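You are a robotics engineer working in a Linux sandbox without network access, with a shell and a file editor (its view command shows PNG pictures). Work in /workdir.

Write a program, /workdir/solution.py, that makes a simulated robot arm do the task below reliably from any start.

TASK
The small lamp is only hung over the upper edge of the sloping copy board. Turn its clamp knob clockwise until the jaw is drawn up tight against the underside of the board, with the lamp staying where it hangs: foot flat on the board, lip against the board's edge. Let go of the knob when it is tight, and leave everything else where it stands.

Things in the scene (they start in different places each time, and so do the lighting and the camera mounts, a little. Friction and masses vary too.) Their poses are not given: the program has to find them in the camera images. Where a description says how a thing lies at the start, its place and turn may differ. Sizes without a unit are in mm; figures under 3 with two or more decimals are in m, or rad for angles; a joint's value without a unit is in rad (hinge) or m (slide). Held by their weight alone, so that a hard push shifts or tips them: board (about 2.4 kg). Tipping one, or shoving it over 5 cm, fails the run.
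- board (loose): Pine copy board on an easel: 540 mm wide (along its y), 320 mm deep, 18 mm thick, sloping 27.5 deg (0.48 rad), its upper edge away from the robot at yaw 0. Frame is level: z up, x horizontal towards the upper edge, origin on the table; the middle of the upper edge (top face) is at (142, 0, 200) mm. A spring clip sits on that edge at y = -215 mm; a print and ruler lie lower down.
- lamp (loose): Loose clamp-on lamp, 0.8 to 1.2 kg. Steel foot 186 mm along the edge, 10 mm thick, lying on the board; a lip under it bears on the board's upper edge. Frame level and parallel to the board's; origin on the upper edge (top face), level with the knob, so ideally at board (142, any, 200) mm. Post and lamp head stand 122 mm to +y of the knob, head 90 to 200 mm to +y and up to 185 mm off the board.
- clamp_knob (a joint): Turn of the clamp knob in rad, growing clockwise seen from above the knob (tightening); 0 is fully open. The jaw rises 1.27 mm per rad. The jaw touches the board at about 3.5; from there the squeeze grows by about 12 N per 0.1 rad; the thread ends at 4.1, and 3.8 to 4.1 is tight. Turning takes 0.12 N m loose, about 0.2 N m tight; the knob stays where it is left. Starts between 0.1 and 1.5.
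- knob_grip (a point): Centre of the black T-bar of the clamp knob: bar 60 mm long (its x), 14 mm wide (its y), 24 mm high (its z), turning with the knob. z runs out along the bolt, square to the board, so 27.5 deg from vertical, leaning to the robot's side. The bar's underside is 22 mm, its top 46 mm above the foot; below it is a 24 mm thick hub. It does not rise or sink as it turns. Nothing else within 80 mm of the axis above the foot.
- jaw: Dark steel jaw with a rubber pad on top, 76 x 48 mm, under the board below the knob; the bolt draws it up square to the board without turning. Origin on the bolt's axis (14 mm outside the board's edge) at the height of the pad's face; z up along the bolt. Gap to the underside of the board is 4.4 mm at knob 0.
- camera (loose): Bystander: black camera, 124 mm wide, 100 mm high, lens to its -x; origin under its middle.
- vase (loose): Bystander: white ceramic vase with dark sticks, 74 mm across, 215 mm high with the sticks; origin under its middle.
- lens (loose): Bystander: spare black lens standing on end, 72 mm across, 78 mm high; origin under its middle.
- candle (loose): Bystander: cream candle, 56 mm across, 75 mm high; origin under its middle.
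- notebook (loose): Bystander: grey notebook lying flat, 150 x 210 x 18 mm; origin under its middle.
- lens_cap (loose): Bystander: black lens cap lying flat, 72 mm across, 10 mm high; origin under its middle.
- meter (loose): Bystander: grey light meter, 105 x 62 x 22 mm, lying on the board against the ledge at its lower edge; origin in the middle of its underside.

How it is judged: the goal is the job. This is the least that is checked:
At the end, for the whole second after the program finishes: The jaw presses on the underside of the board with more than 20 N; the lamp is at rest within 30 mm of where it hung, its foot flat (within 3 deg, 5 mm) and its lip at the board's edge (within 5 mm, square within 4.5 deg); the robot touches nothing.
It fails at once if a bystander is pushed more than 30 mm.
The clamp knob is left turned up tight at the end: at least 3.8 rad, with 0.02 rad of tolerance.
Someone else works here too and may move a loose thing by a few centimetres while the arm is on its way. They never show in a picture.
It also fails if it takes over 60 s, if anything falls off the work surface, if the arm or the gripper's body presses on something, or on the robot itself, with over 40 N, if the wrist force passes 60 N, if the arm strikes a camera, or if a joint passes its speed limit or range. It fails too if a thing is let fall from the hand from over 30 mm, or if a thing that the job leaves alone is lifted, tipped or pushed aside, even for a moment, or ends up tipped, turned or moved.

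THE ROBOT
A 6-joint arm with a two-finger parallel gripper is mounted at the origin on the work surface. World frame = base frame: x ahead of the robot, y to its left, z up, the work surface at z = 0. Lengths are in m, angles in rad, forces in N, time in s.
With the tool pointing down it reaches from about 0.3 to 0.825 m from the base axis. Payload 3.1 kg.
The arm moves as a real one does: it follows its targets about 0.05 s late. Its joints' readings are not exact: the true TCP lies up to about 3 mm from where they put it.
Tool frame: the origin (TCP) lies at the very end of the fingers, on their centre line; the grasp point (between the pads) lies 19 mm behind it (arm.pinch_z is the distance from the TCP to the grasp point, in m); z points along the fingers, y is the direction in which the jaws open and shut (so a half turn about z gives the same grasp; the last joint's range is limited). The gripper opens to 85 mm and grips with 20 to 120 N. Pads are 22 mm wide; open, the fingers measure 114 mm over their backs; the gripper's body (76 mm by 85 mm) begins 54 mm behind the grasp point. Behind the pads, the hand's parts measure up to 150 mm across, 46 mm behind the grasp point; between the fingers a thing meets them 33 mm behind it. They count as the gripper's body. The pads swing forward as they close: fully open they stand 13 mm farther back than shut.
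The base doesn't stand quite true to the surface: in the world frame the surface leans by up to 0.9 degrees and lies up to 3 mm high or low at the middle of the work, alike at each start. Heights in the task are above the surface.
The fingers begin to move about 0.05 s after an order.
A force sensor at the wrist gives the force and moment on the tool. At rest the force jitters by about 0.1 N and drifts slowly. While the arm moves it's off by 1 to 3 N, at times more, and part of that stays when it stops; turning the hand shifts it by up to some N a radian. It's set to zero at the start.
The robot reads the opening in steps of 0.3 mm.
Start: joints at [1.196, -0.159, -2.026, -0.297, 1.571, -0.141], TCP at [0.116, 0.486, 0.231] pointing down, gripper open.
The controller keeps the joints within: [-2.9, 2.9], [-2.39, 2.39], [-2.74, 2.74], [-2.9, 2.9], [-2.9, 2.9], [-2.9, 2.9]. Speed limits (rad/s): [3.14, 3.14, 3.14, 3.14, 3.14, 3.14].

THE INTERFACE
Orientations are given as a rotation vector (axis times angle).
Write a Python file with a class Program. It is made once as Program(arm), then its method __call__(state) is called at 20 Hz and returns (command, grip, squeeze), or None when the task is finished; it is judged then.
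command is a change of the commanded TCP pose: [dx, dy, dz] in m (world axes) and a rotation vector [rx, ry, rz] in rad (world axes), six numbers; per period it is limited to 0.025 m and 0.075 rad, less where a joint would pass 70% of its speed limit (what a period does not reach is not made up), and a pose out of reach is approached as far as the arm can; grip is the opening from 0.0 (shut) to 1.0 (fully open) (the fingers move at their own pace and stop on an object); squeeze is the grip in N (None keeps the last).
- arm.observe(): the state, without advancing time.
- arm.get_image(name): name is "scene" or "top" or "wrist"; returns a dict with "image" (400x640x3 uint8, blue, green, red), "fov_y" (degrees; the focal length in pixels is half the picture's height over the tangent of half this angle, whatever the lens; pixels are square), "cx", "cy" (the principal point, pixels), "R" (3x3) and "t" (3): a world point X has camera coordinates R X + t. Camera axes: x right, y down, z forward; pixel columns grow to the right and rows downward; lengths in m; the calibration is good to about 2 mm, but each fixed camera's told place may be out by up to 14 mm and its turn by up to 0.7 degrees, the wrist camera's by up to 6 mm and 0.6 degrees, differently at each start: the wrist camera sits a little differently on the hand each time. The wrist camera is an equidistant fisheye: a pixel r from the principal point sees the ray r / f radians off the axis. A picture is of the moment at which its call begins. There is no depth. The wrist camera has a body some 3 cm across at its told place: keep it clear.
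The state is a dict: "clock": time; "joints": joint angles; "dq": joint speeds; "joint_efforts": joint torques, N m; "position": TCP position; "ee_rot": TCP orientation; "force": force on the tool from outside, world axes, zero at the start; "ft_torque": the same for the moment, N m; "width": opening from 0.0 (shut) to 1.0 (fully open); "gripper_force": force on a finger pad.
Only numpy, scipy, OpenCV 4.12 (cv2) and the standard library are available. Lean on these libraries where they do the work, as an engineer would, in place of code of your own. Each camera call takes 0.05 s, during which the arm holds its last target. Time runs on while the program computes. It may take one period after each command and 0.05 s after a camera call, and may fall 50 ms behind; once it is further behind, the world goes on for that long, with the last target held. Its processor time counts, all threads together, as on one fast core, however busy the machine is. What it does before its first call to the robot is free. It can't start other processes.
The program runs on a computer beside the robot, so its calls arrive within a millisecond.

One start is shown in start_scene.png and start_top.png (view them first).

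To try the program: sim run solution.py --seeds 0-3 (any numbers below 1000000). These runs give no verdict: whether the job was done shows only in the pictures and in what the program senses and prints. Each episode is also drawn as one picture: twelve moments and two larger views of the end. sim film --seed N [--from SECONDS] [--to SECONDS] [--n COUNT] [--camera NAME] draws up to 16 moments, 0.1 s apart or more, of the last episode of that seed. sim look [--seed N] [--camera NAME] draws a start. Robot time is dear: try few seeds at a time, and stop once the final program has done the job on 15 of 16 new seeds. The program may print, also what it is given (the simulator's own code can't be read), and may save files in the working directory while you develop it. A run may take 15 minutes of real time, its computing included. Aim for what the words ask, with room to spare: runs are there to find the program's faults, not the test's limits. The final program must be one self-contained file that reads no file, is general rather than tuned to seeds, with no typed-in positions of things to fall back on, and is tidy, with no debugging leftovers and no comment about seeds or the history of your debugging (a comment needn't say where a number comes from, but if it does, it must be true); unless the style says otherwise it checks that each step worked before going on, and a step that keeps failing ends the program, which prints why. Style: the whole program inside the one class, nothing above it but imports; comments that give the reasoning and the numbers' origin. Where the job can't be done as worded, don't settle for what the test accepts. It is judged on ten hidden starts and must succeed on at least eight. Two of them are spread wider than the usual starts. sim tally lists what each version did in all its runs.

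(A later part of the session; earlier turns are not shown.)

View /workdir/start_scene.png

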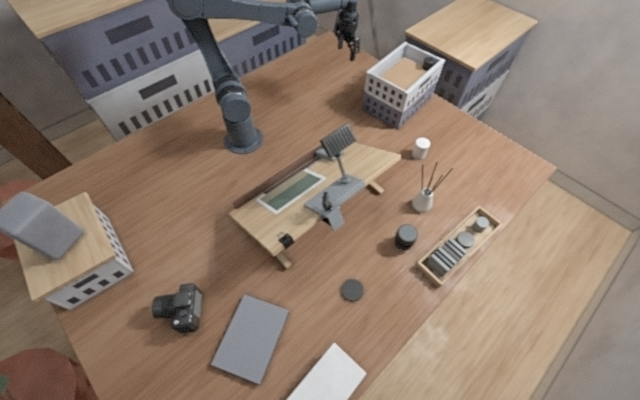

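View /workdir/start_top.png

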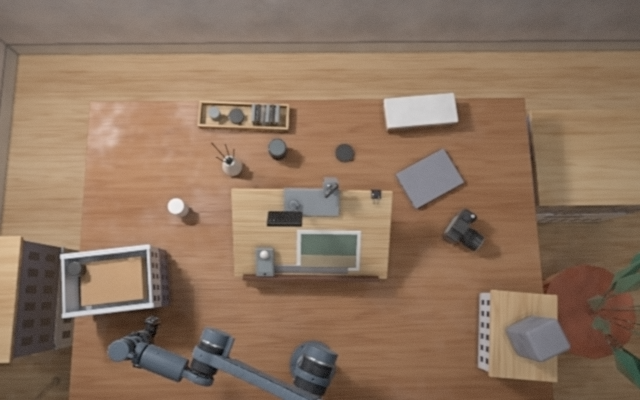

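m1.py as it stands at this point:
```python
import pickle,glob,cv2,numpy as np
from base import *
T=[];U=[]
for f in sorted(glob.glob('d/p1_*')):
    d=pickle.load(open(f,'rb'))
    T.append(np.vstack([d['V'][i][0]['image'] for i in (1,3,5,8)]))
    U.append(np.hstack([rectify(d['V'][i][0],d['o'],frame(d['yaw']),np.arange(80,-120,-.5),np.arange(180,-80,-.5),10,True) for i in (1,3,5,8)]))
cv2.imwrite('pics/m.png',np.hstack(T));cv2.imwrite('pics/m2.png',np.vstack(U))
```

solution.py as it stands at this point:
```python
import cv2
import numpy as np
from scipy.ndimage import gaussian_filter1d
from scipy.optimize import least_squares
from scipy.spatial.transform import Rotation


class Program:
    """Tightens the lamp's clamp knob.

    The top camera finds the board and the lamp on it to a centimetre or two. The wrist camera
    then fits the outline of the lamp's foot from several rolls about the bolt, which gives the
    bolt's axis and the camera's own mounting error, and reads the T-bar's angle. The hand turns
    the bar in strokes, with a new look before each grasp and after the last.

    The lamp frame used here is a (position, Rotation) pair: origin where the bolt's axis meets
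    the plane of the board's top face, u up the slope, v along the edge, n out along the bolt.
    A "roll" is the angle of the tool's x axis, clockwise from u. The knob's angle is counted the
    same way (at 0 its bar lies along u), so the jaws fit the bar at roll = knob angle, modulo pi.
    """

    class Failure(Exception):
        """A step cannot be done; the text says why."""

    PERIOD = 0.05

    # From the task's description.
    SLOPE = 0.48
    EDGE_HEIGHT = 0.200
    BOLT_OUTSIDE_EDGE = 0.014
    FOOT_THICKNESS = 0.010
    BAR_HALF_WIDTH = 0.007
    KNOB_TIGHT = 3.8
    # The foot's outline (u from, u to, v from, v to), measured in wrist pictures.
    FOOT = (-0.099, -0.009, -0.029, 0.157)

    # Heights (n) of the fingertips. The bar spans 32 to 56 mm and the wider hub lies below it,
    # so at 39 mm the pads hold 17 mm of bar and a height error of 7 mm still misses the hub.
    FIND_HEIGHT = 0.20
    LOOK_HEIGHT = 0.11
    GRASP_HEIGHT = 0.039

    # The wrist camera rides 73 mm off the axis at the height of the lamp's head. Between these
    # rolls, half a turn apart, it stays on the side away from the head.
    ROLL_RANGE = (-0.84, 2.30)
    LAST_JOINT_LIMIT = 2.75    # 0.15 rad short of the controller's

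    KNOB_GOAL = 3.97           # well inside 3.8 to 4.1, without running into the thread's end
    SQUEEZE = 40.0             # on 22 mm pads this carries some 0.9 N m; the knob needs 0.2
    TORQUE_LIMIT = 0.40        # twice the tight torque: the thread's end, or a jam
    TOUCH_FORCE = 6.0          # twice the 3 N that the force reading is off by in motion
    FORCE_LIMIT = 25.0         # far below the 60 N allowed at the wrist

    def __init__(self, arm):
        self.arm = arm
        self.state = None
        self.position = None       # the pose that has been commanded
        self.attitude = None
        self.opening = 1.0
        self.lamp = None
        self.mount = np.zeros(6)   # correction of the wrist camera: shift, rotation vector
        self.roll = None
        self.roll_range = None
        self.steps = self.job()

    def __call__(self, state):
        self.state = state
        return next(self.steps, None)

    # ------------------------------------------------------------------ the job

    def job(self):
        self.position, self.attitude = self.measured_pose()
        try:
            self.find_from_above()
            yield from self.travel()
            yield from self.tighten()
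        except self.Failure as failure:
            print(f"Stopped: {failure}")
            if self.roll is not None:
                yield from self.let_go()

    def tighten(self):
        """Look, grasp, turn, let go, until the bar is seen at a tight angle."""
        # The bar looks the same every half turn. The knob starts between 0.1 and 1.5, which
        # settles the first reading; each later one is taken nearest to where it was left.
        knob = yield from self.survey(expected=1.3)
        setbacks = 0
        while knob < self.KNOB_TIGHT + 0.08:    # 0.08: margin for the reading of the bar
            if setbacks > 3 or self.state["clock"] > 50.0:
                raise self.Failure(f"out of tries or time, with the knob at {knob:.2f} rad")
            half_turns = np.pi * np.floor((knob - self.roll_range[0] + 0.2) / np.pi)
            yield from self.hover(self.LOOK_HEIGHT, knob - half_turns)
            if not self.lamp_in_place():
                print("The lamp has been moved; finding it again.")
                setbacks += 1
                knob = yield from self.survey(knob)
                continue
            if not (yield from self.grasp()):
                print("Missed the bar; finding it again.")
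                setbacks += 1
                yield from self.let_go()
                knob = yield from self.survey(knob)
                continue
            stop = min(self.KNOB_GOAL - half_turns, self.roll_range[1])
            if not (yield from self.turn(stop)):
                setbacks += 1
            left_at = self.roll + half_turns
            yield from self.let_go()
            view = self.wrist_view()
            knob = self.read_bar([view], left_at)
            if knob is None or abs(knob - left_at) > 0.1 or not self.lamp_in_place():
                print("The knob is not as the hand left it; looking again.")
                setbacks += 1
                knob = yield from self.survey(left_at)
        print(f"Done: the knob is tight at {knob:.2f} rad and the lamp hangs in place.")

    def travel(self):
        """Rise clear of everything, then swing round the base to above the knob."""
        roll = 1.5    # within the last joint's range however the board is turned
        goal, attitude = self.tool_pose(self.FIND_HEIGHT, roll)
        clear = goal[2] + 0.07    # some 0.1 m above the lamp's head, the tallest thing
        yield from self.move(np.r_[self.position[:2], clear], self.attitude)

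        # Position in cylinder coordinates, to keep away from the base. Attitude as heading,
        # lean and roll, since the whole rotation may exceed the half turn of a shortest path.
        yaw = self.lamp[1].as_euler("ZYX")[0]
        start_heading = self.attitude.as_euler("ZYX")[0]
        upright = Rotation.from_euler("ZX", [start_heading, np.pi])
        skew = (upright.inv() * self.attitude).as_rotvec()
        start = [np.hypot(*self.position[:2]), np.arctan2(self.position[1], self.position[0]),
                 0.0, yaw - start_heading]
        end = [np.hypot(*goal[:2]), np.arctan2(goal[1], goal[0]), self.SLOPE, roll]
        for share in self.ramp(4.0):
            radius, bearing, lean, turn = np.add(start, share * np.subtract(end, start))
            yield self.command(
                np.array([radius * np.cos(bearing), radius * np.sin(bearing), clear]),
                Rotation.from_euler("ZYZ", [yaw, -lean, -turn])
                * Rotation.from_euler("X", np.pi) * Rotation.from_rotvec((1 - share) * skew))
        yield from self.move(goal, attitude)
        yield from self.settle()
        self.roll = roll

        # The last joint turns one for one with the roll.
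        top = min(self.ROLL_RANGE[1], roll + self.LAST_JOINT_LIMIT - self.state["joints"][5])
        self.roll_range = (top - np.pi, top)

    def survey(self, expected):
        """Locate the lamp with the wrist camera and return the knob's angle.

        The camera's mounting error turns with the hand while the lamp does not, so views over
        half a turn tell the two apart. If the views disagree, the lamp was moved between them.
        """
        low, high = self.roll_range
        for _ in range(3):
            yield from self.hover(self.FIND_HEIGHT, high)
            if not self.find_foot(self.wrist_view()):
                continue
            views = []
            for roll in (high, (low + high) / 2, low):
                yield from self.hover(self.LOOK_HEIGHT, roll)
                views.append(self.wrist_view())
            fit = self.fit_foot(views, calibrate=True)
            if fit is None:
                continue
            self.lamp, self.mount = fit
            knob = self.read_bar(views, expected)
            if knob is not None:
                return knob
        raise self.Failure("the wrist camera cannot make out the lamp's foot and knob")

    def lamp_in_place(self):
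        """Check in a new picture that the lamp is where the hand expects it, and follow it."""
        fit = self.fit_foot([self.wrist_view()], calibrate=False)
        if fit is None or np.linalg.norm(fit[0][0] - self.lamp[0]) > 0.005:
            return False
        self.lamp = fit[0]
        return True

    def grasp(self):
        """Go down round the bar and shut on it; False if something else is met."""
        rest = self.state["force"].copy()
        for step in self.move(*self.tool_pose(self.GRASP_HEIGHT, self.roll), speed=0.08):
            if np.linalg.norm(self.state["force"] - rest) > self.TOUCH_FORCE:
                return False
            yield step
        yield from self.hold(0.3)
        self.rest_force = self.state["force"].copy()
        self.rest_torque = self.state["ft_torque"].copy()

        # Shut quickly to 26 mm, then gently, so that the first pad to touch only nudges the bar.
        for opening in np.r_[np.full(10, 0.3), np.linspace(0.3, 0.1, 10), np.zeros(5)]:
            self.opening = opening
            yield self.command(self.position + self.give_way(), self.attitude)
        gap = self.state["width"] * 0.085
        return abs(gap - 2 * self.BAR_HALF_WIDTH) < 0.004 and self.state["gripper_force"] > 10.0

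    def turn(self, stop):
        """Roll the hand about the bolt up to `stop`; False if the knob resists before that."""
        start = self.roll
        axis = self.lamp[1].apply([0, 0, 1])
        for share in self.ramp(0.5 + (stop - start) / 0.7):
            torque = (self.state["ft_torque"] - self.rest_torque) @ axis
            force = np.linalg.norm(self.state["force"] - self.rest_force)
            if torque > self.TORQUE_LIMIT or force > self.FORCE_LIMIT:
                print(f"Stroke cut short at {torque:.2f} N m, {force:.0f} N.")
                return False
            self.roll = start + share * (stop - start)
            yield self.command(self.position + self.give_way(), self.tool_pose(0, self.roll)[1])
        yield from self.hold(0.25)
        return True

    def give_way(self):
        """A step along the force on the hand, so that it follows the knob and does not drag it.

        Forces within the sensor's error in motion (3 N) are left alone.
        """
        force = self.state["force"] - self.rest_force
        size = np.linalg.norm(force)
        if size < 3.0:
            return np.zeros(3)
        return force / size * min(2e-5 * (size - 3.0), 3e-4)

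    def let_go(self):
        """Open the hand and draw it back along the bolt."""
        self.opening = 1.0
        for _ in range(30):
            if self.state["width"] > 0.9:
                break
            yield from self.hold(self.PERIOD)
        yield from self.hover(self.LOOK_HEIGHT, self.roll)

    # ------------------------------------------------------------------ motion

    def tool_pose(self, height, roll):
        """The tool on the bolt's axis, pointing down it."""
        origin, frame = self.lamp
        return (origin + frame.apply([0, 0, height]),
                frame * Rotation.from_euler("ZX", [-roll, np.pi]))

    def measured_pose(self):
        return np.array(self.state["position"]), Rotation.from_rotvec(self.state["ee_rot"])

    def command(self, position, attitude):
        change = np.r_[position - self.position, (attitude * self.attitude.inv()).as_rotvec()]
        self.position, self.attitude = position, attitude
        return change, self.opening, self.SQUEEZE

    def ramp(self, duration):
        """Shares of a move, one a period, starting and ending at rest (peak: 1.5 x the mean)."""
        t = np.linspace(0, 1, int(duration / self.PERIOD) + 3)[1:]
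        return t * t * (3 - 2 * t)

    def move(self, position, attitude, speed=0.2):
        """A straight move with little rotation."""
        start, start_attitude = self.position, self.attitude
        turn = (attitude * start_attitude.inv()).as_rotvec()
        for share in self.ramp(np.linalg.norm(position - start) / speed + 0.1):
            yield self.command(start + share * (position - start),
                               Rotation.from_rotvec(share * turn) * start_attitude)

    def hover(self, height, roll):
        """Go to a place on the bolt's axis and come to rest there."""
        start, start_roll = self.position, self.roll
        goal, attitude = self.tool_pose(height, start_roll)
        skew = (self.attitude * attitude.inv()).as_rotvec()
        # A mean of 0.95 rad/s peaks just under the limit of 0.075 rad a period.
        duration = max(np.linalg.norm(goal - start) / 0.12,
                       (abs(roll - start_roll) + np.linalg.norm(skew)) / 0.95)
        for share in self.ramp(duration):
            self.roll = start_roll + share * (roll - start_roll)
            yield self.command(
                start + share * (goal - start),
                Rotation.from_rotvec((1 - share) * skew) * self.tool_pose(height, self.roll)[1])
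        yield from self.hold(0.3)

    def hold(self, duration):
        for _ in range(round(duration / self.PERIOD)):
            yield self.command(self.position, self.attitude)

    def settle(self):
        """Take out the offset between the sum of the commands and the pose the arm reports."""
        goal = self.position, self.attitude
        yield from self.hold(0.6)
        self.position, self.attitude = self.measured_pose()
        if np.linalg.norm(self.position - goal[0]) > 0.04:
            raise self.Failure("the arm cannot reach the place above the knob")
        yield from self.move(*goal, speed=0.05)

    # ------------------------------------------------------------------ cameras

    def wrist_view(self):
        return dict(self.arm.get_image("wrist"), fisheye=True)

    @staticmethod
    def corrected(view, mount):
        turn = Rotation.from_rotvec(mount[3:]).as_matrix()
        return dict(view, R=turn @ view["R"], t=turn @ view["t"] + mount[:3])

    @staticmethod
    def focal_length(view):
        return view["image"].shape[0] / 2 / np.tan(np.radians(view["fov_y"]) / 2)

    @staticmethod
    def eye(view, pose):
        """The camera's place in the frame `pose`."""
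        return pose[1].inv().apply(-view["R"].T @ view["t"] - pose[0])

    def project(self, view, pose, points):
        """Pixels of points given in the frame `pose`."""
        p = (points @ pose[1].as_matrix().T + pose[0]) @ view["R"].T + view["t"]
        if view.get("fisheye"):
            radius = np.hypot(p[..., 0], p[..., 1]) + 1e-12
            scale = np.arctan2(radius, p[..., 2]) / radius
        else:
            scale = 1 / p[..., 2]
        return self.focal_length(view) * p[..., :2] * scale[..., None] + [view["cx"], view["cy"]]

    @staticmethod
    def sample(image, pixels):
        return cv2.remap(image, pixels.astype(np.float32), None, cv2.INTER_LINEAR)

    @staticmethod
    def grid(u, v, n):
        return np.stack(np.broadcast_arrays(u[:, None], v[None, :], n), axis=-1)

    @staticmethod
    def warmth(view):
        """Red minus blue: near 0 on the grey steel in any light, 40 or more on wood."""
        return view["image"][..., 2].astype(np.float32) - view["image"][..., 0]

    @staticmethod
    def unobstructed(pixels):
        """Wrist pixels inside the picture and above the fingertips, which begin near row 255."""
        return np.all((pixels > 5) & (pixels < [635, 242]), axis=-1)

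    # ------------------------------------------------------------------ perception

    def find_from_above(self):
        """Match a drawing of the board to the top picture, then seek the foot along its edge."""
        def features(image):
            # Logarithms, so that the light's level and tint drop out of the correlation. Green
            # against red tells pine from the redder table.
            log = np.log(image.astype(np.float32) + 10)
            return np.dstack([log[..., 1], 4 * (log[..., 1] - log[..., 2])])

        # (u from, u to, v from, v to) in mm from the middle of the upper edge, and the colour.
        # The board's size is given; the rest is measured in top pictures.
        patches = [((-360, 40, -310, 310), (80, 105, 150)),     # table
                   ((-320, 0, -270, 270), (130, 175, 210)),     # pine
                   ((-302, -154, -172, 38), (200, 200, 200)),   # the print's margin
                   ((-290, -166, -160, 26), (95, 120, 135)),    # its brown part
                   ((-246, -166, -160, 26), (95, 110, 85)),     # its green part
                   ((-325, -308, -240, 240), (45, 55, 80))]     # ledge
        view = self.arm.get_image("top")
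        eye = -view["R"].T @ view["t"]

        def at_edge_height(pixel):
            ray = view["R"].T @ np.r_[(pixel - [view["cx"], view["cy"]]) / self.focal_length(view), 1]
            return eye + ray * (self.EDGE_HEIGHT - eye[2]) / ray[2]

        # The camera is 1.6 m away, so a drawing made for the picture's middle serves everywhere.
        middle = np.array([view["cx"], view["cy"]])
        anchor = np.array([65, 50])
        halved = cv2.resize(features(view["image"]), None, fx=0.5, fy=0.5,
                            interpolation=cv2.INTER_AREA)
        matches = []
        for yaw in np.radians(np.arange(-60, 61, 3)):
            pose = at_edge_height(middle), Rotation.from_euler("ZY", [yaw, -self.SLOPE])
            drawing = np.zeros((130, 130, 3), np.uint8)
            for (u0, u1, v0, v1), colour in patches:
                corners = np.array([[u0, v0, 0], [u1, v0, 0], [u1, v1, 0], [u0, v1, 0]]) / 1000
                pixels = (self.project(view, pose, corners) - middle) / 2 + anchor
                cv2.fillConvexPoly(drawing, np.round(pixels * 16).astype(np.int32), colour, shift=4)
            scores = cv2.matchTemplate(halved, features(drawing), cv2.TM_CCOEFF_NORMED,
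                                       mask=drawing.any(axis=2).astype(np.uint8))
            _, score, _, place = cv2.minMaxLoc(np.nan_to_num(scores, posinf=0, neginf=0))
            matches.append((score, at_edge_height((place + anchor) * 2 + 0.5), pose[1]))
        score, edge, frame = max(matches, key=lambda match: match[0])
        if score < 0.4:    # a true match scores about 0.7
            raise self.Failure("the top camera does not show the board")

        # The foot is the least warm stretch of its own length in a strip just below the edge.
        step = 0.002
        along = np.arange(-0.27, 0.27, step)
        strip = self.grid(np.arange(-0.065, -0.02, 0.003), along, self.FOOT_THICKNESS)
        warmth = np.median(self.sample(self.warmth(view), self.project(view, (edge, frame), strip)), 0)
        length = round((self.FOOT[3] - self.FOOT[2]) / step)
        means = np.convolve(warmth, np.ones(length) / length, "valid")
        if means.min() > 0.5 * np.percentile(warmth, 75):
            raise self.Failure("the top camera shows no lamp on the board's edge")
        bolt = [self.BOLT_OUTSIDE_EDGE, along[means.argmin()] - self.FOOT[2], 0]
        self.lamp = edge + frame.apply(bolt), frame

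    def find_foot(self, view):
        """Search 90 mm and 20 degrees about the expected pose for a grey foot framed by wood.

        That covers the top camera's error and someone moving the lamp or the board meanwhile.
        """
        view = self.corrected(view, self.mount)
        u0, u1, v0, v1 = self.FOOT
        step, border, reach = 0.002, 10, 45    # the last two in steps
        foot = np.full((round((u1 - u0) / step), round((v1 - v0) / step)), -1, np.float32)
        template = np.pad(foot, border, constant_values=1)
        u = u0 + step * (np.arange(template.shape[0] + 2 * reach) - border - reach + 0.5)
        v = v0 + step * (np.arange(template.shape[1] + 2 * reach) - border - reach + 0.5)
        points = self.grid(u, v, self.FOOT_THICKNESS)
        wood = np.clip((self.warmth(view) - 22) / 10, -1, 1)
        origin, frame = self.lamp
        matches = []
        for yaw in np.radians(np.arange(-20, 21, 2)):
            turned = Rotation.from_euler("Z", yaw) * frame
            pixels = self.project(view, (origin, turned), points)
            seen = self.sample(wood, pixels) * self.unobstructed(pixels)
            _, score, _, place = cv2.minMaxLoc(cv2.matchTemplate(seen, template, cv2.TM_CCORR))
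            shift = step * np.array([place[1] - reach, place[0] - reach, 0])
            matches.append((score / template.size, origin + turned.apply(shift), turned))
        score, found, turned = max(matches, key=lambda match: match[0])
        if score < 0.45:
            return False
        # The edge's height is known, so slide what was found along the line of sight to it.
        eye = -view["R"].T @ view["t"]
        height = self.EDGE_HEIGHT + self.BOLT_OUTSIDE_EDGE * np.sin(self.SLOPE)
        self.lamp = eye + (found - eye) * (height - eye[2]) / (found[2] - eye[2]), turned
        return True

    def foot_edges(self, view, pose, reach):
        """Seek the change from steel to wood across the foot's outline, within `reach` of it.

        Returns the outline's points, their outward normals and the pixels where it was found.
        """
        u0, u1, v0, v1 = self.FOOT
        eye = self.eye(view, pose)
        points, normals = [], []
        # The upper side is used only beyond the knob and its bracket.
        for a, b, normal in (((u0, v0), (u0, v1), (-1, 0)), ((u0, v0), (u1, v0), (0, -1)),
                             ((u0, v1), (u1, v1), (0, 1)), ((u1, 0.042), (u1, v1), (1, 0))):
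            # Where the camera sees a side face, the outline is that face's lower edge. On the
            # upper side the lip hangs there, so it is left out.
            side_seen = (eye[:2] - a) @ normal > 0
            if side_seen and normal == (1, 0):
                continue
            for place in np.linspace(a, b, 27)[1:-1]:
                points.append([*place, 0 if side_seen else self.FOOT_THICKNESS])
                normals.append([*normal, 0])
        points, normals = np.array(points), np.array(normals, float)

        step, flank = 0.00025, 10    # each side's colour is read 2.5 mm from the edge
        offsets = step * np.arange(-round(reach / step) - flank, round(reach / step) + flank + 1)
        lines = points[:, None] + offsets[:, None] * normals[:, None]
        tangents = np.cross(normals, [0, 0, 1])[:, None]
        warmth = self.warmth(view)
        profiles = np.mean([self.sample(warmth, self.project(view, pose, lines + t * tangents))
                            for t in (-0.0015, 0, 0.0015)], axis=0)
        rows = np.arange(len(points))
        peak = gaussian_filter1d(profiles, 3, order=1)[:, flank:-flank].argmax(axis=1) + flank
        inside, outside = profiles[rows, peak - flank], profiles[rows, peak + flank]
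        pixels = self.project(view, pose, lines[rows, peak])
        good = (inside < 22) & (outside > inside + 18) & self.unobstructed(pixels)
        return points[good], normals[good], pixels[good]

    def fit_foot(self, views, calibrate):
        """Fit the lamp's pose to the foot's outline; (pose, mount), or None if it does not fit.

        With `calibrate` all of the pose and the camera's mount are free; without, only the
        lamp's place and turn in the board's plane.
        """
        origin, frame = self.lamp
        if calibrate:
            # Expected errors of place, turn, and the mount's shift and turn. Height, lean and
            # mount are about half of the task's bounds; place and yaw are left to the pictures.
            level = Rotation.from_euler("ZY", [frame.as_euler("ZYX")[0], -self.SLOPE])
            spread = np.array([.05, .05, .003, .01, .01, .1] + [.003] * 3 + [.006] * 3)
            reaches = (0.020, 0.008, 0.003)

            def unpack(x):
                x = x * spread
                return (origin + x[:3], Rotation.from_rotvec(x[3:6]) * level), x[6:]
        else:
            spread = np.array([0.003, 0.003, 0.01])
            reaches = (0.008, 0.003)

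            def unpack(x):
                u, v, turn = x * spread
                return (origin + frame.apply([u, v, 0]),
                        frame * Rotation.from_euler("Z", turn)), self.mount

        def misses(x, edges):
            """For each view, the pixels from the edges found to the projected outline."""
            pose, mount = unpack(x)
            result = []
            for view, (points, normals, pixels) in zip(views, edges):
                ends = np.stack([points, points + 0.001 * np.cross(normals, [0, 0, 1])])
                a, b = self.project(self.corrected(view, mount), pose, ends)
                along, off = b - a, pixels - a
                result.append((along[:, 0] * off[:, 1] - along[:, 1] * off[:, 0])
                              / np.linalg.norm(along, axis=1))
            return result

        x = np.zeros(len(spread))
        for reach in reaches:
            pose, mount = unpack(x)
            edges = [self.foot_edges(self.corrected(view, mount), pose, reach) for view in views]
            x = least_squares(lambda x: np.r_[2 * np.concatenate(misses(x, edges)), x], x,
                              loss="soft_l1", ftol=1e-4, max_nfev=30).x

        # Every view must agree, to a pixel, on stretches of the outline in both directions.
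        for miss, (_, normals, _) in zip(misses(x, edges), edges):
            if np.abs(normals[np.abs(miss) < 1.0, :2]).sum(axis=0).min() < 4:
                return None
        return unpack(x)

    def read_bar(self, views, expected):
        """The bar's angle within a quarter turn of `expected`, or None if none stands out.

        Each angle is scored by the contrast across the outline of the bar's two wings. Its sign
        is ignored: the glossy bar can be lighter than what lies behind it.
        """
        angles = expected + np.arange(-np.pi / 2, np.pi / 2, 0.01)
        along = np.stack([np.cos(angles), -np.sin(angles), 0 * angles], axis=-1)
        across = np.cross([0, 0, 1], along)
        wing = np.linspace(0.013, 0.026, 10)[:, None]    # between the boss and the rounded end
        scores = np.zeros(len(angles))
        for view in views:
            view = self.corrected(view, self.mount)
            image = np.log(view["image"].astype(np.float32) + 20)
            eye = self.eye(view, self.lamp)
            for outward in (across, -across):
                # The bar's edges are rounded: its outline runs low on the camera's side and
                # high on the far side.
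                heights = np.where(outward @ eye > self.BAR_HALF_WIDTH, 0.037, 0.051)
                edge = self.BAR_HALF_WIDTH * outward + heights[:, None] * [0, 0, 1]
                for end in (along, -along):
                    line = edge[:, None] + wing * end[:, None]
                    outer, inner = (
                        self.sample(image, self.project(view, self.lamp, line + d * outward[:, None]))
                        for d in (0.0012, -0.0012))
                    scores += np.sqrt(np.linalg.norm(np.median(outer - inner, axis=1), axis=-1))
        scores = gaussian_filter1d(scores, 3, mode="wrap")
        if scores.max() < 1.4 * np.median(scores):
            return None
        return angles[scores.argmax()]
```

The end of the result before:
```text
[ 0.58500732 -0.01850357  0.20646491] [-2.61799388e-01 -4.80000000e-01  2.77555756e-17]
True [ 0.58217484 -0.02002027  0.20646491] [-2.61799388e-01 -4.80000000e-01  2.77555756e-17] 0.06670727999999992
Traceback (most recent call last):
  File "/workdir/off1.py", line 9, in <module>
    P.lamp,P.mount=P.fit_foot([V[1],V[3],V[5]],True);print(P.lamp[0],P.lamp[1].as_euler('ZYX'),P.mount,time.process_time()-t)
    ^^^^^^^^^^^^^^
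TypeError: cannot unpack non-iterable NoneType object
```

```bash
cd /workdir; python3 - <<'E'
s=open('solution.py').read()
a=s.index('        """Wrist pixels inside');b=s.index('    # ------------------------------------------------------------------ perception')
s=s[:a]+'''        """Wrist pixels that the open hand does not cover: above the fingertips or between them.

        Read off a picture, with some 15 pixels to spare for the camera's mounting error.
        """
        above = np.all((pixels > [5, 5]) & (pixels < [635, 242]), axis=-1)
        between = np.all((pixels > [278, 5]) & (pixels < [415, 325]), axis=-1)
        return above | between

'''+s[b:]
open('solution.py','w').write(s)
E
cat > mk.sh <<'E'
cat solution.py > dev.py
cat >> dev.py <<'F'

import pickle
Base=Program
class Program(Base):
    def __init__(s,arm):
        super().__init__(arm); s.log=[]; s.views=[]; s.ev=[]
    def __call__(s,st):
        r=super().__call__(st)
        s.log.append(dict(st,cmd=s.position.copy(),cr=s.attitude.as_rotvec(),roll=s.roll,op=s.opening,axis=s.lamp[1].apply([0,0,1]) if s.lamp else None))
        if r is None: pickle.dump(dict(log=s.log,views=s.views,top=s.top,lamp=s.lamp,mount=s.mount),open('d/r_%s.pkl'%s.tag,'wb'))
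        return r
    def p(s,*a): print('%.1f'%s.state['clock'],*a)
    def L(s,l): return np.round(l[0]*1e3,1),np.round(l[1].as_euler('ZYX'),3)
    def find_from_above(s):
        s.top=s.arm.get_image('top');super().find_from_above();s.tag='%d_%d'%tuple(s.lamp[0][:2]*1e4);s.p('top',s.tag,*s.L(s.lamp))
    def wrist_view(s):
        v=super().wrist_view();s.views.append((v,s.lamp,s.mount,s.roll,s.state['clock']));return v
    def find_foot(s,v):
        r=super().find_foot(v);s.p('find',r,*s.L(s.lamp));return r
    def fit_foot(s,v,calibrate):
        r=super().fit_foot(v,calibrate)
        if r is None: s.p('fit NONE')
        elif calibrate: s.p('fit',*s.L(r[0]),np.round(r[1]*1e3,1))
        else: s.p('check',np.round(s.lamp[1].inv().apply(r[0][0]-s.lamp[0])*1e3,1),'%.3f'%(s.lamp[1].inv()*r[0][1]).as_rotvec()[2])
        return r
    def read_bar(s,v,e):
        r=super().read_bar(v,e);s.p('bar',r and round(r,3),'exp %.3f'%e);return r
    def grasp(s):
        r=yield from super().grasp();s.p('grasp',r,'%.1f mm %.0f N'%(s.state['width']*85,s.state['gripper_force']));return r
F
E
sh mk.sh; sim run dev.py --seeds 0-1
```

```text
seed 0: ran (35.72 s, 0.57 s of it while the program computed)
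  peaks (forces smoothed over 0.04 s; joint_speed as a share of its limit): {'wrist_N': 11.09, 'joint_speed': 0.44}
  printed:
    0.0 top 5850_-185 [585.  -18.5 206.5] [-0.262 -0.48   0.   ]
    8.7 find True [584.5 -20.4 206.5] [-0.262 -0.48   0.   ]
    14.1 fit [580.9 -20.  208.3] [-0.264 -0.472  0.007] [ 4.1  4.5 -0.7  3.2 -9.8 -1.2]
    14.1 bar 1.229 exp 1.300
    16.7 check [0.3 0.4 0. ] -0.000
    19.4 grasp True 13.2 mm 39 N
    23.2 bar 2.289 exp 2.300
    23.2 check [ 0.1 -0.4  0. ] 0.002
    27.0 check [-0.5 -0.3 -0. ] -0.004
    29.6 grasp True 13.2 mm 39 N
    34.3 bar 3.969 exp 3.970
    34.3 check [0.6 0.3 0. ] 0.003
    Done: the knob is tight at 3.97 rad and the lamp hangs in place.
seed 1: ran (35.79 s, 0.54 s of it while the program computed)
  peaks (forces smoothed over 0.04 s; joint_speed as a share of its limit): {'wrist_N': 7.76, 'joint_speed': 0.44}
  printed:
    0.0 top 6938_1088 [693.9 108.8 206.5] [ 0.262 -0.48  -0.   ]
    8.7 find True [709.7  86.7 206.5] [ 0.262 -0.48  -0.   ]
    14.1 fit [703.2  85.2 207.8] [ 0.256 -0.468  0.015] [-3.5  4.4 -0.4  6.1 -1.2  2. ]
    14.1 bar 1.149 exp 1.300
    16.7 check [ 0.5  0.8 -0. ] 0.006
    19.3 grasp True 13.2 mm 39 N
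    23.2 bar 2.289 exp 2.300
    23.2 check [-0.4 -0.6  0. ] -0.007
    27.0 check [-0.5 -0.3 -0. ] -0.002
    29.7 grasp True 13.2 mm 39 N
    34.4 bar 3.969 exp 3.970
    34.4 check [ 0.4  0.4 -0. ] 0.004
    Done: the knob is tight at 3.97 rad and the lamp hangs in place.
seed 0 drawn, picture: /workdir/pics/film_13_0.png
seed 1 drawn, picture: /workdir/pics/film_13_1.png
2 run
```

```bash
cd /workdir; python3 -c "import matplotlib" ; cat > pl.py <<'E'
import pickle,glob,sys,os,numpy as np,cv2
from scipy.spatial.transform import Rotation as Rot
fs=sorted(glob.glob('d/r_*'),key=os.path.getmtime)[-int(sys.argv[1]):]
def panel(t,Y,lo,hi,step,name):
    im=np.full((220,950,3),255,np.uint8)
    for g in np.arange(lo,hi+1e-9,step):
        y=int(210-(g-lo)/(hi-lo)*200);cv2.line(im,(0,y),(950,y),(220,220,220));cv2.putText(im,'%.2f'%g,(0,y),0,.35,(0,0,0))
    for s in range(int(t[0])+1,int(t[-1])+1):
        x=int(40+(s-t[0])/(t[-1]-t[0])*900);cv2.putText(im,str(s),(x,218),0,.35,(0,0,0))
    for y,c in zip(Y.T,[(0,0,255),(0,160,0),(255,0,0),(0,0,0)]):
        cv2.polylines(im,[np.c_[40+(t-t[0])/(t[-1]-t[0])*900,210-(y-lo)/(hi-lo)*200].astype(np.int32)],False,c)
    cv2.putText(im,name,(400,12),0,.45,(0,0,0));return im
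cols=[]
for f in fs:
    d=pickle.load(open(f,'rb'));L=[l for l in d['log'] if l['clock']>9];g=lambda k:np.array([l[k] for l in L]);t=g('clock');F=d['lamp'][1].as_matrix()
    cols.append(np.vstack([panel(t,g('force')@F,-12,12,3,f+' force uvn'),panel(t,np.c_[(g('ft_torque')*g('axis')).sum(1),g('roll')/10,g('width')/10],-.1,.4,.05,'torque, roll/10'),
      panel(t,(g('position')-g('cmd'))@F*1e3,-3,3,1,'pos-cmd'),panel(t,((g('cmd')-d['lamp'][0])@F*1e3-[0,0,39]),-3,3,1,'cmd')]))
cv2.imwrite('pics/m.png',np.hstack(cols))
E
python3 pl.py 2
```

View /workdir/pics/m.png

View /workdir/pics/film_13_1.png

```text
Traceback (most recent call last):
  File "<string>", line 1, in <module>
    import matplotlib
ModuleNotFoundError: No module named 'matplotlib'
```

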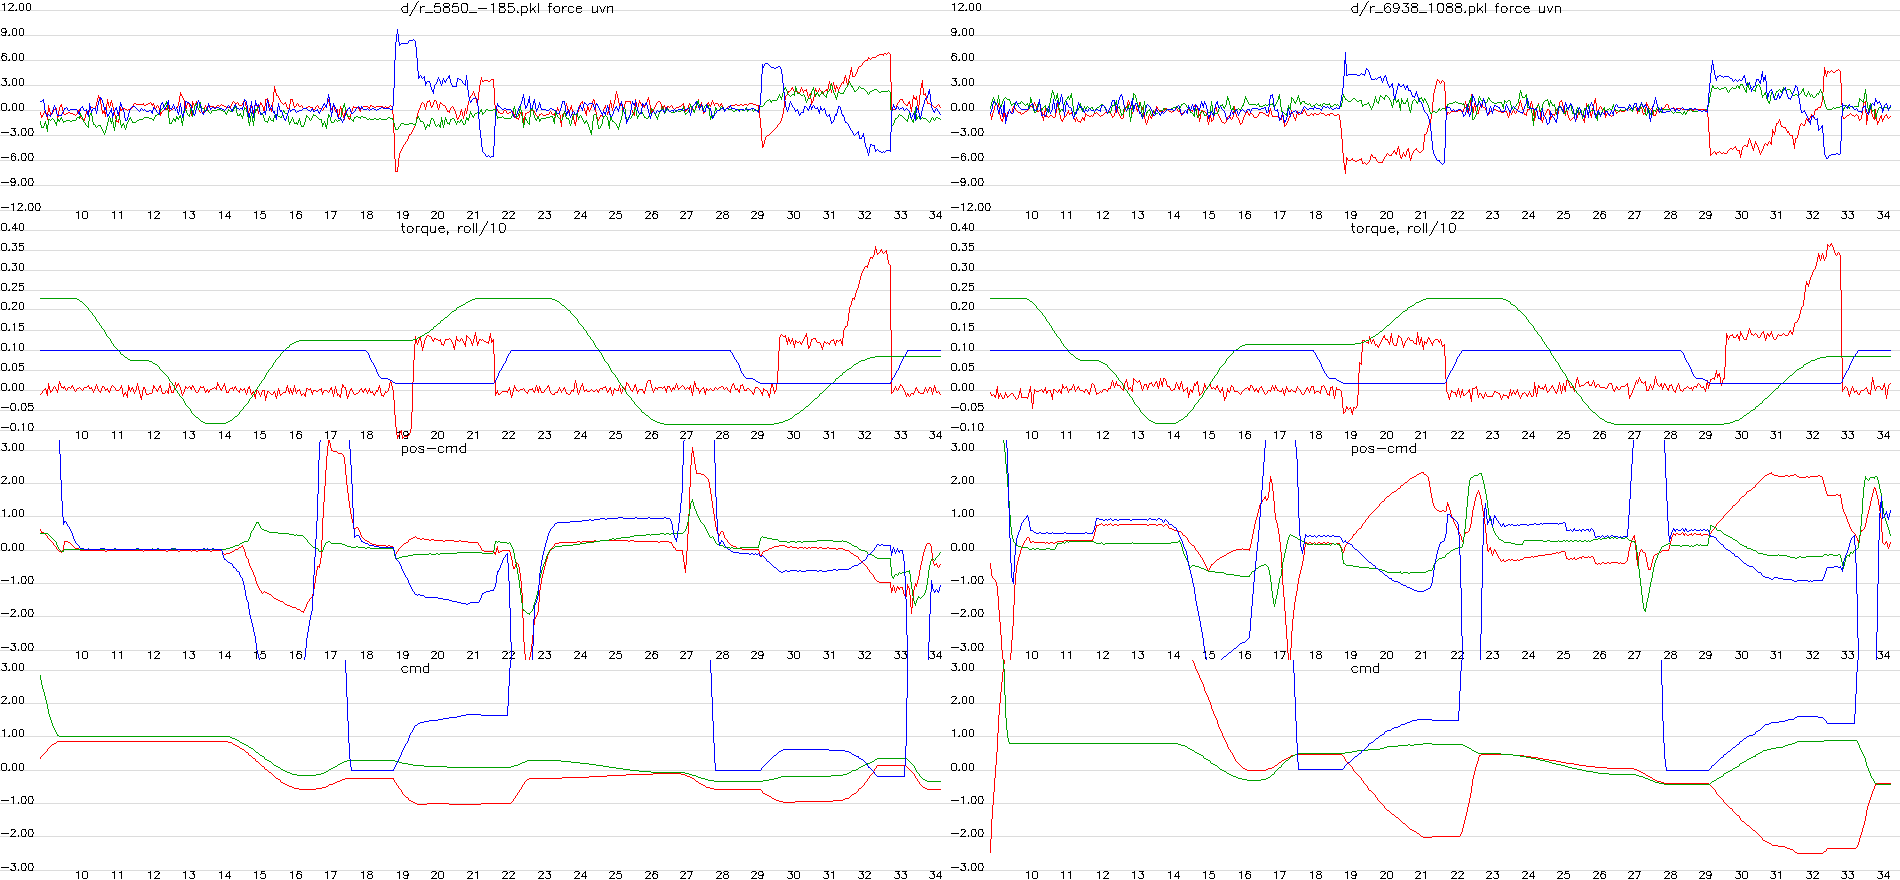

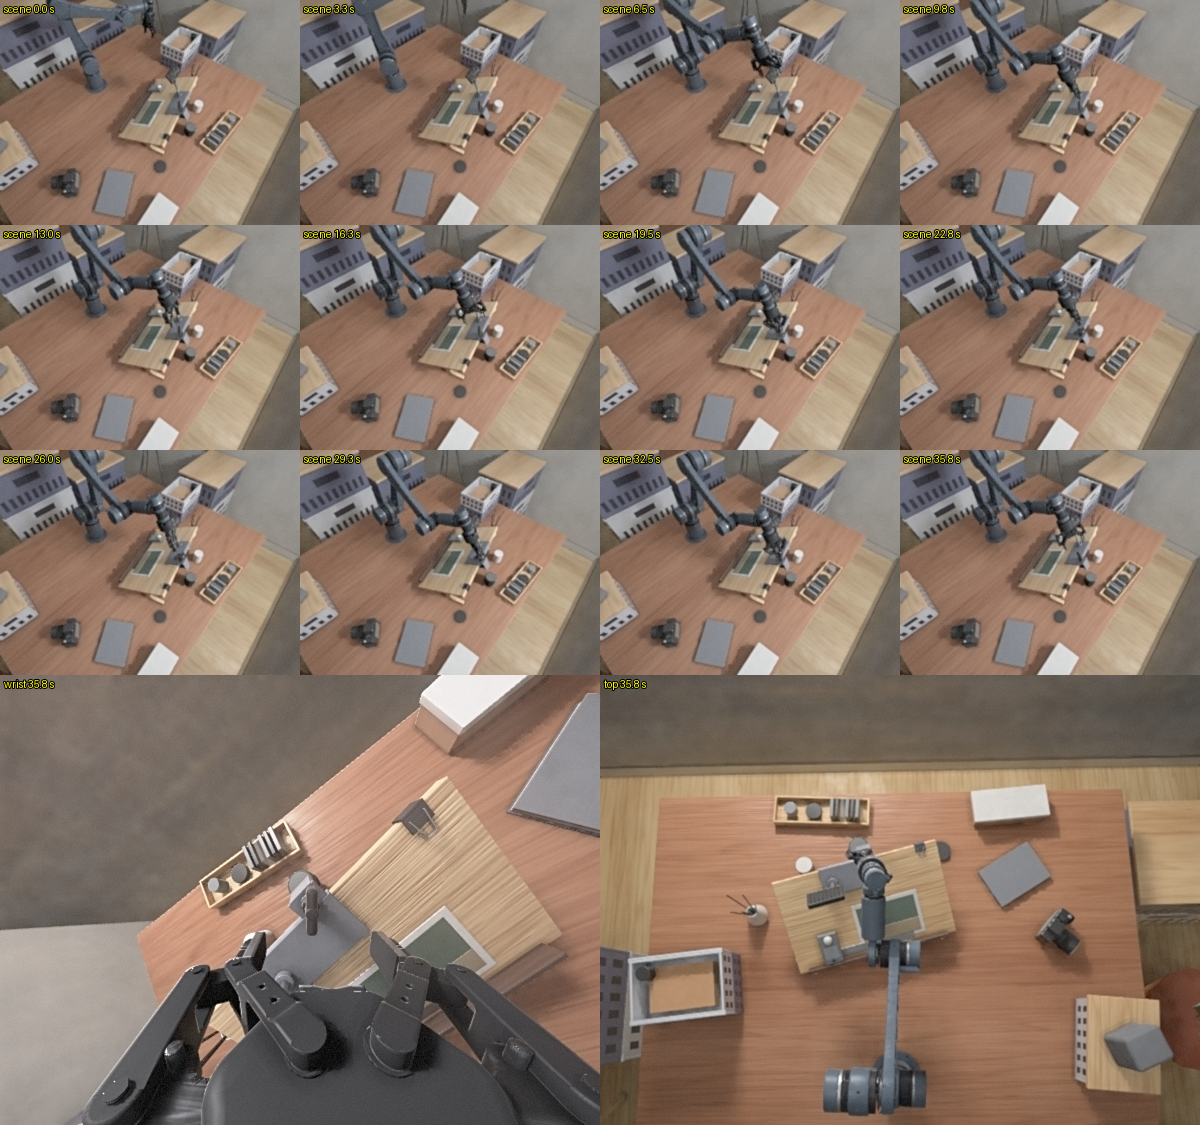

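```bash
cd /workdir; python3 - <<'E'
s=open('solution.py').read()
def rep(a,b):
    global s
    assert s.count(a)==1,a
    s=s.replace(a,b)
rep('''    FIND_HEIGHT = 0.20
    LOOK_HEIGHT = 0.11
''','''    # At 130 mm the hand's widest parts, 65 mm further back, are above the lamp's head (185 mm).
    FIND_HEIGHT = 0.20
    LOOK_HEIGHT = 0.13
''')
a=s.index("    KNOB_GOAL =");b=s.index("    def __init__")
s=s[:a]+'''    KNOB_GOAL = 3.95           # the middle of 3.8 to 4.1, clear of the thread's end
    SQUEEZE = 40.0             # on 22 mm pads this carries some 0.9 N m
    TIGHT_TORQUE = 0.16        # halfway between the given 0.12 N m loose and 0.2 N m tight
    TORQUE_LIMIT = 0.60        # the thread's end or a jam; 0.35 N m is measured at the goal
    TOUCH_FORCE = 7.0          # over twice the 3 N that the force reading is off by in motion
    FORCE_LIMIT = 25.0         # far below the 60 N allowed at the wrist

'''+s[b:]
rep('''        self.roll_range = None
''','''        self.roll_range = None
        self.rest_force = None     # the sensor's readings just before the fingers shut
        self.rest_torque = None
        self.knob_torque = 0.0     # what the knob took at the end of the last stroke
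''')
rep('''            print(f"Stopped: {failure}")
            if self.roll is not None:
                yield from self.let_go()
''','''            print(f"Stopped: {failure}.")
''')
rep('''setbacks > 3 or self.state["clock"] > 50.0:
''','''setbacks > 3 or self.state["clock"] > 49.0:    # a stroke takes some 10 of the 60 s
''')
rep('''            view = self.wrist_view()
            knob = self.read_bar([view], left_at)
''','''            knob = self.read_bar([self.wrist_view()], left_at)
''')
rep('''        print(f"Done: the knob is tight at {knob:.2f} rad and the lamp hangs in place.")
''','''        if self.knob_torque < self.TIGHT_TORQUE:
            raise self.Failure(f"the knob is at {knob:.2f} rad but took only "
                               f"{self.knob_torque:.2f} N m, so the jaw is not pressing")
        print(f"Done: the knob is tight at {knob:.2f} rad and took {self.knob_torque:.2f} N m.")
''')
rep('''            torque = (self.state["ft_torque"] - self.rest_torque) @ axis
''','''            self.knob_torque = (self.state["ft_torque"] - self.rest_torque) @ axis
''')
rep('''            if torque > self.TORQUE_LIMIT or''','''            if self.knob_torque > self.TORQUE_LIMIT or''')
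rep('''{torque:.2f} N m, {force''','''{self.knob_torque:.2f} N m, {force''')
rep('''        Forces within the sensor's error in motion (3 N) are left alone.
''','''        Light forces are left alone: the arm's joints stick under small corrections, then overshoot.
        The gain, 0.02 mm per N each period, is low because the arm answers late.
''')
rep('''        if size < 3.0:''','''        if size < self.TOUCH_FORCE:''')
rep('''(size - 3.0)''','''(size - self.TOUCH_FORCE)''')
rep('''        yield from self.hover(self.LOOK_HEIGHT, self.roll)

''','''        yield from self.move(*self.tool_pose(self.LOOK_HEIGHT, self.roll), speed=0.12)
        yield from self.hold(0.3)

''')
rep('''        for share in self.ramp(duration):
            self.roll = start_roll''','''        for share in self.ramp(duration):
            if np.linalg.norm(self.state["force"]) > self.FORCE_LIMIT:
                raise self.Failure("the hand met something above the knob")
            self.roll = start_roll''')
open('solution.py','w').write(s)
E
sh mk.sh; sim run dev.py --seeds 2-7; python3 pl.py 2
```

View /workdir/pics/m.png

```text
seed 2: ran (36.62 s, 0.57 s of it while the program computed)
  peaks (forces smoothed over 0.04 s; joint_speed as a share of its limit): {'wrist_N': 11.26, 'joint_speed': 0.44}
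  printed:
    0.0 top 6601_-893 [660.1 -89.4 206.5] [-0.209 -0.48  -0.   ]
    8.7 find True [645.8 -89.6 206.5] [-0.209 -0.48  -0.   ]
    13.9 fit [643.7 -92.2 206.6] [-0.233 -0.474  0.014] [1.2 5.4 0.7 4.1 2.6 1.9]
    13.9 bar 0.879 exp 1.300
    16.1 check [0.2 0.2 0. ] -0.001
    19.0 grasp True 13.2 mm 39 N
    23.6 bar 2.279 exp 2.300
    23.6 check [-0.1  0.  -0. ] 0.001
    27.4 check [-0.4 -0.5  0. ] -0.004
    30.3 grasp True 13.2 mm 39 N
    35.2 bar 3.979 exp 3.950
    35.2 check [0.7 0.5 0. ] 0.006
    Done: the knob is tight at 3.98 rad and took 0.34 N m.
seed 3: ran (36.96 s, 0.61 s of it while the program computed)
  peaks (forces smoothed over 0.04 s; joint_speed as a share of its limit): {'wrist_N': 9.11, 'joint_speed': 0.44}
  printed:
    0.0 top 6321_-257 [632.2 -25.7 206.5] [ 0.052 -0.48   0.   ]
    8.7 find True [627.4 -18.3 206.5] [ 0.017 -0.48   0.   ]
    13.9 fit [629.7 -11.8 209.1] [ 0.05  -0.468  0.005] [-0.   2.2 -1.4  7.7  0.   0.8]
    13.9 bar 0.649 exp 1.300
    16.0 check [ 0.  -0.3 -0. ] -0.000
    18.9 grasp True 12.9 mm 39 N
    23.9 bar 2.269 exp 2.300
    23.9 check [0.1 0.4 0. ] -0.000
    27.7 check [-0.5 -0.3  0. ] -0.002
    30.6 grasp True 12.9 mm 40 N
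    35.6 bar 3.999 exp 3.950
    35.6 check [0.4 0.  0. ] -0.001
    Done: the knob is tight at 4.00 rad and took 0.34 N m.
seed 4: ran (36.52 s, 0.57 s of it while the program computed)
  peaks (forces smoothed over 0.04 s; joint_speed as a share of its limit): {'wrist_N': 8.41, 'joint_speed': 0.44}
  printed:
    0.0 top 6769_-1371 [ 677.  -137.2  206.5] [-0.209 -0.48  -0.   ]
    8.7 find True [ 692.8 -143.6  206.5] [-0.244 -0.48  -0.   ]
    14.0 fit [ 694.2 -137.6  204.8] [-0.227 -0.47   0.001] [ 1.2 -0.2  1.4  4.1 -3.3 -1.2]
    14.0 bar 1.359 exp 1.300
    16.8 check [ 0.2  0.5 -0. ] 0.001
    19.7 grasp True 13.2 mm 39 N
    23.6 bar 2.309 exp 2.300
    23.6 check [ 0.4 -0.4 -0. ] 0.001
    27.3 check [-0.5 -0.1  0. ] -0.002
    30.2 grasp True 13.2 mm 39 N
    35.1 bar 3.939 exp 3.950
    35.1 check [0.5 0.1 0. ] 0.005
    Done: the knob is tight at 3.94 rad and took 0.33 N m.
seed 5: ran (36.72 s, 0.62 s of it while the program computed)
  peaks (forces smoothed over 0.04 s; joint_speed as a share of its limit): {'wrist_N': 9.61, 'joint_speed': 0.44}
  printed:
    0.0 top 6949_-677 [694.9 -67.8 206.5] [-0.105 -0.48   0.   ]
    8.7 find True [692.3 -69.6 206.5] [-0.14 -0.48  0.  ]
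    13.9 fit [700.2 -65.1 205.9] [-0.125 -0.462  0.017] [ 0.3 -1.9  0.2  8.8  5.6  2.4]
    13.9 bar 1.009 exp 1.300
    16.4 check [0.2 0.2 0. ] 0.001
    19.3 grasp True 13.2 mm 39 N
    23.7 bar 2.279 exp 2.300
    23.7 check [-0.  0. -0.] -0.001
    27.5 check [-0.3 -0.5  0. ] -0.005
    30.4 grasp True 13.2 mm 39 N
    35.3 bar 3.969 exp 3.950
    35.3 check [1.  0.7 0. ] 0.014
    Done: the knob is tight at 3.97 rad and took 0.30 N m.
seed 6: ran (57.83 s, 0.73 s of it while the program computed)
  peaks (forces smoothed over 0.04 s; joint_speed as a share of its limit): {'wrist_N': 10.72, 'joint_speed': 0.43}
  printed:
    0.0 top 6792_-548 [679.2 -54.8 206.5] [-0.052 -0.48   0.   ]
    8.7 find True [679.4 -52.9 206.5] [-0.087 -0.48   0.   ]
    13.9 fit [681.6 -48.9 210.2] [-0.066 -0.475  0.001] [ 2.7  1.3 -2.2  1.4 -3.5 -1.3]
    13.9 bar 0.179 exp 1.300
    15.5 check [-0.1  0.  -0. ] 0.000
    18.4 grasp True 12.9 mm 40 N
    23.9 bar 1.979 exp 2.300
    The knob is not as the hand left it; looking again.
    24.9 find True [683.6 -52.3 206.5] [-0.066 -0.475  0.001]
    30.2 fit NONE
    34.0 find True [683.6 -52.3 206.5] [-0.066 -0.475  0.001]
    39.2 fit NONE
    42.9 find True [683.6 -52.3 206.5] [-0.066 -0.475  0.001]
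    48.1 fit [681.4 -49.1 210.5] [-0.067 -0.484  0.007] [ 2.8  1.8 -2.2  2.5 -3.8 -0.4]
    48.1 bar 2.289 exp 2.300
    48.6 check [-0.3 -0.2  0. ] -0.003
    51.5 grasp True 12.9 mm 40 N
    56.4 bar 3.959 exp 3.950
    56.4 check [0.4 0.3 0. ] 0.006
    Done: the knob is tight at 3.96 rad and took 0.36 N m.
seed 7: ran (36.84 s, 0.54 s of it while the program computed)
  peaks (forces smoothed over 0.04 s; joint_speed as a share of its limit): {'wrist_N': 8.07, 'joint_speed': 0.44}
  printed:
    0.0 top 6316_1444 [631.7 144.5 206.5] [-0.157 -0.48   0.   ]
    8.7 find True [627.  144.8 206.5] [-0.157 -0.48   0.   ]
    13.9 fit [625.9 147.8 209.1] [-0.146 -0.473  0.006] [-1.3  1.7 -1.5  1.6  1.   1.6]
    13.9 bar 0.529 exp 1.300
    15.8 check [-0.2 -0.2 -0. ] -0.000
    18.7 grasp True 13.2 mm 39 N
    23.8 bar 2.279 exp 2.300
    23.8 check [ 0.3  0.4 -0. ] 0.000
    27.6 check [-0.5 -0.4  0. ] -0.004
    30.5 grasp True 13.2 mm 39 N
    35.4 bar 3.959 exp 3.950
    35.4 check [0.6 0.5 0. ] 0.006
    Done: the knob is tight at 3.96 rad and took 0.32 N m.
seed 2 drawn, picture: /workdir/pics/film_19_2.png
seed 3 drawn, picture: /workdir/pics/film_19_3.png
seed 4 drawn, picture: /workdir/pics/film_19_4.png
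seed 5 drawn, picture: /workdir/pics/film_19_5.png
seed 6 drawn, picture: /workdir/pics/film_19_6.png
seed 7 drawn, picture: /workdir/pics/film_19_7.png
6 run
```

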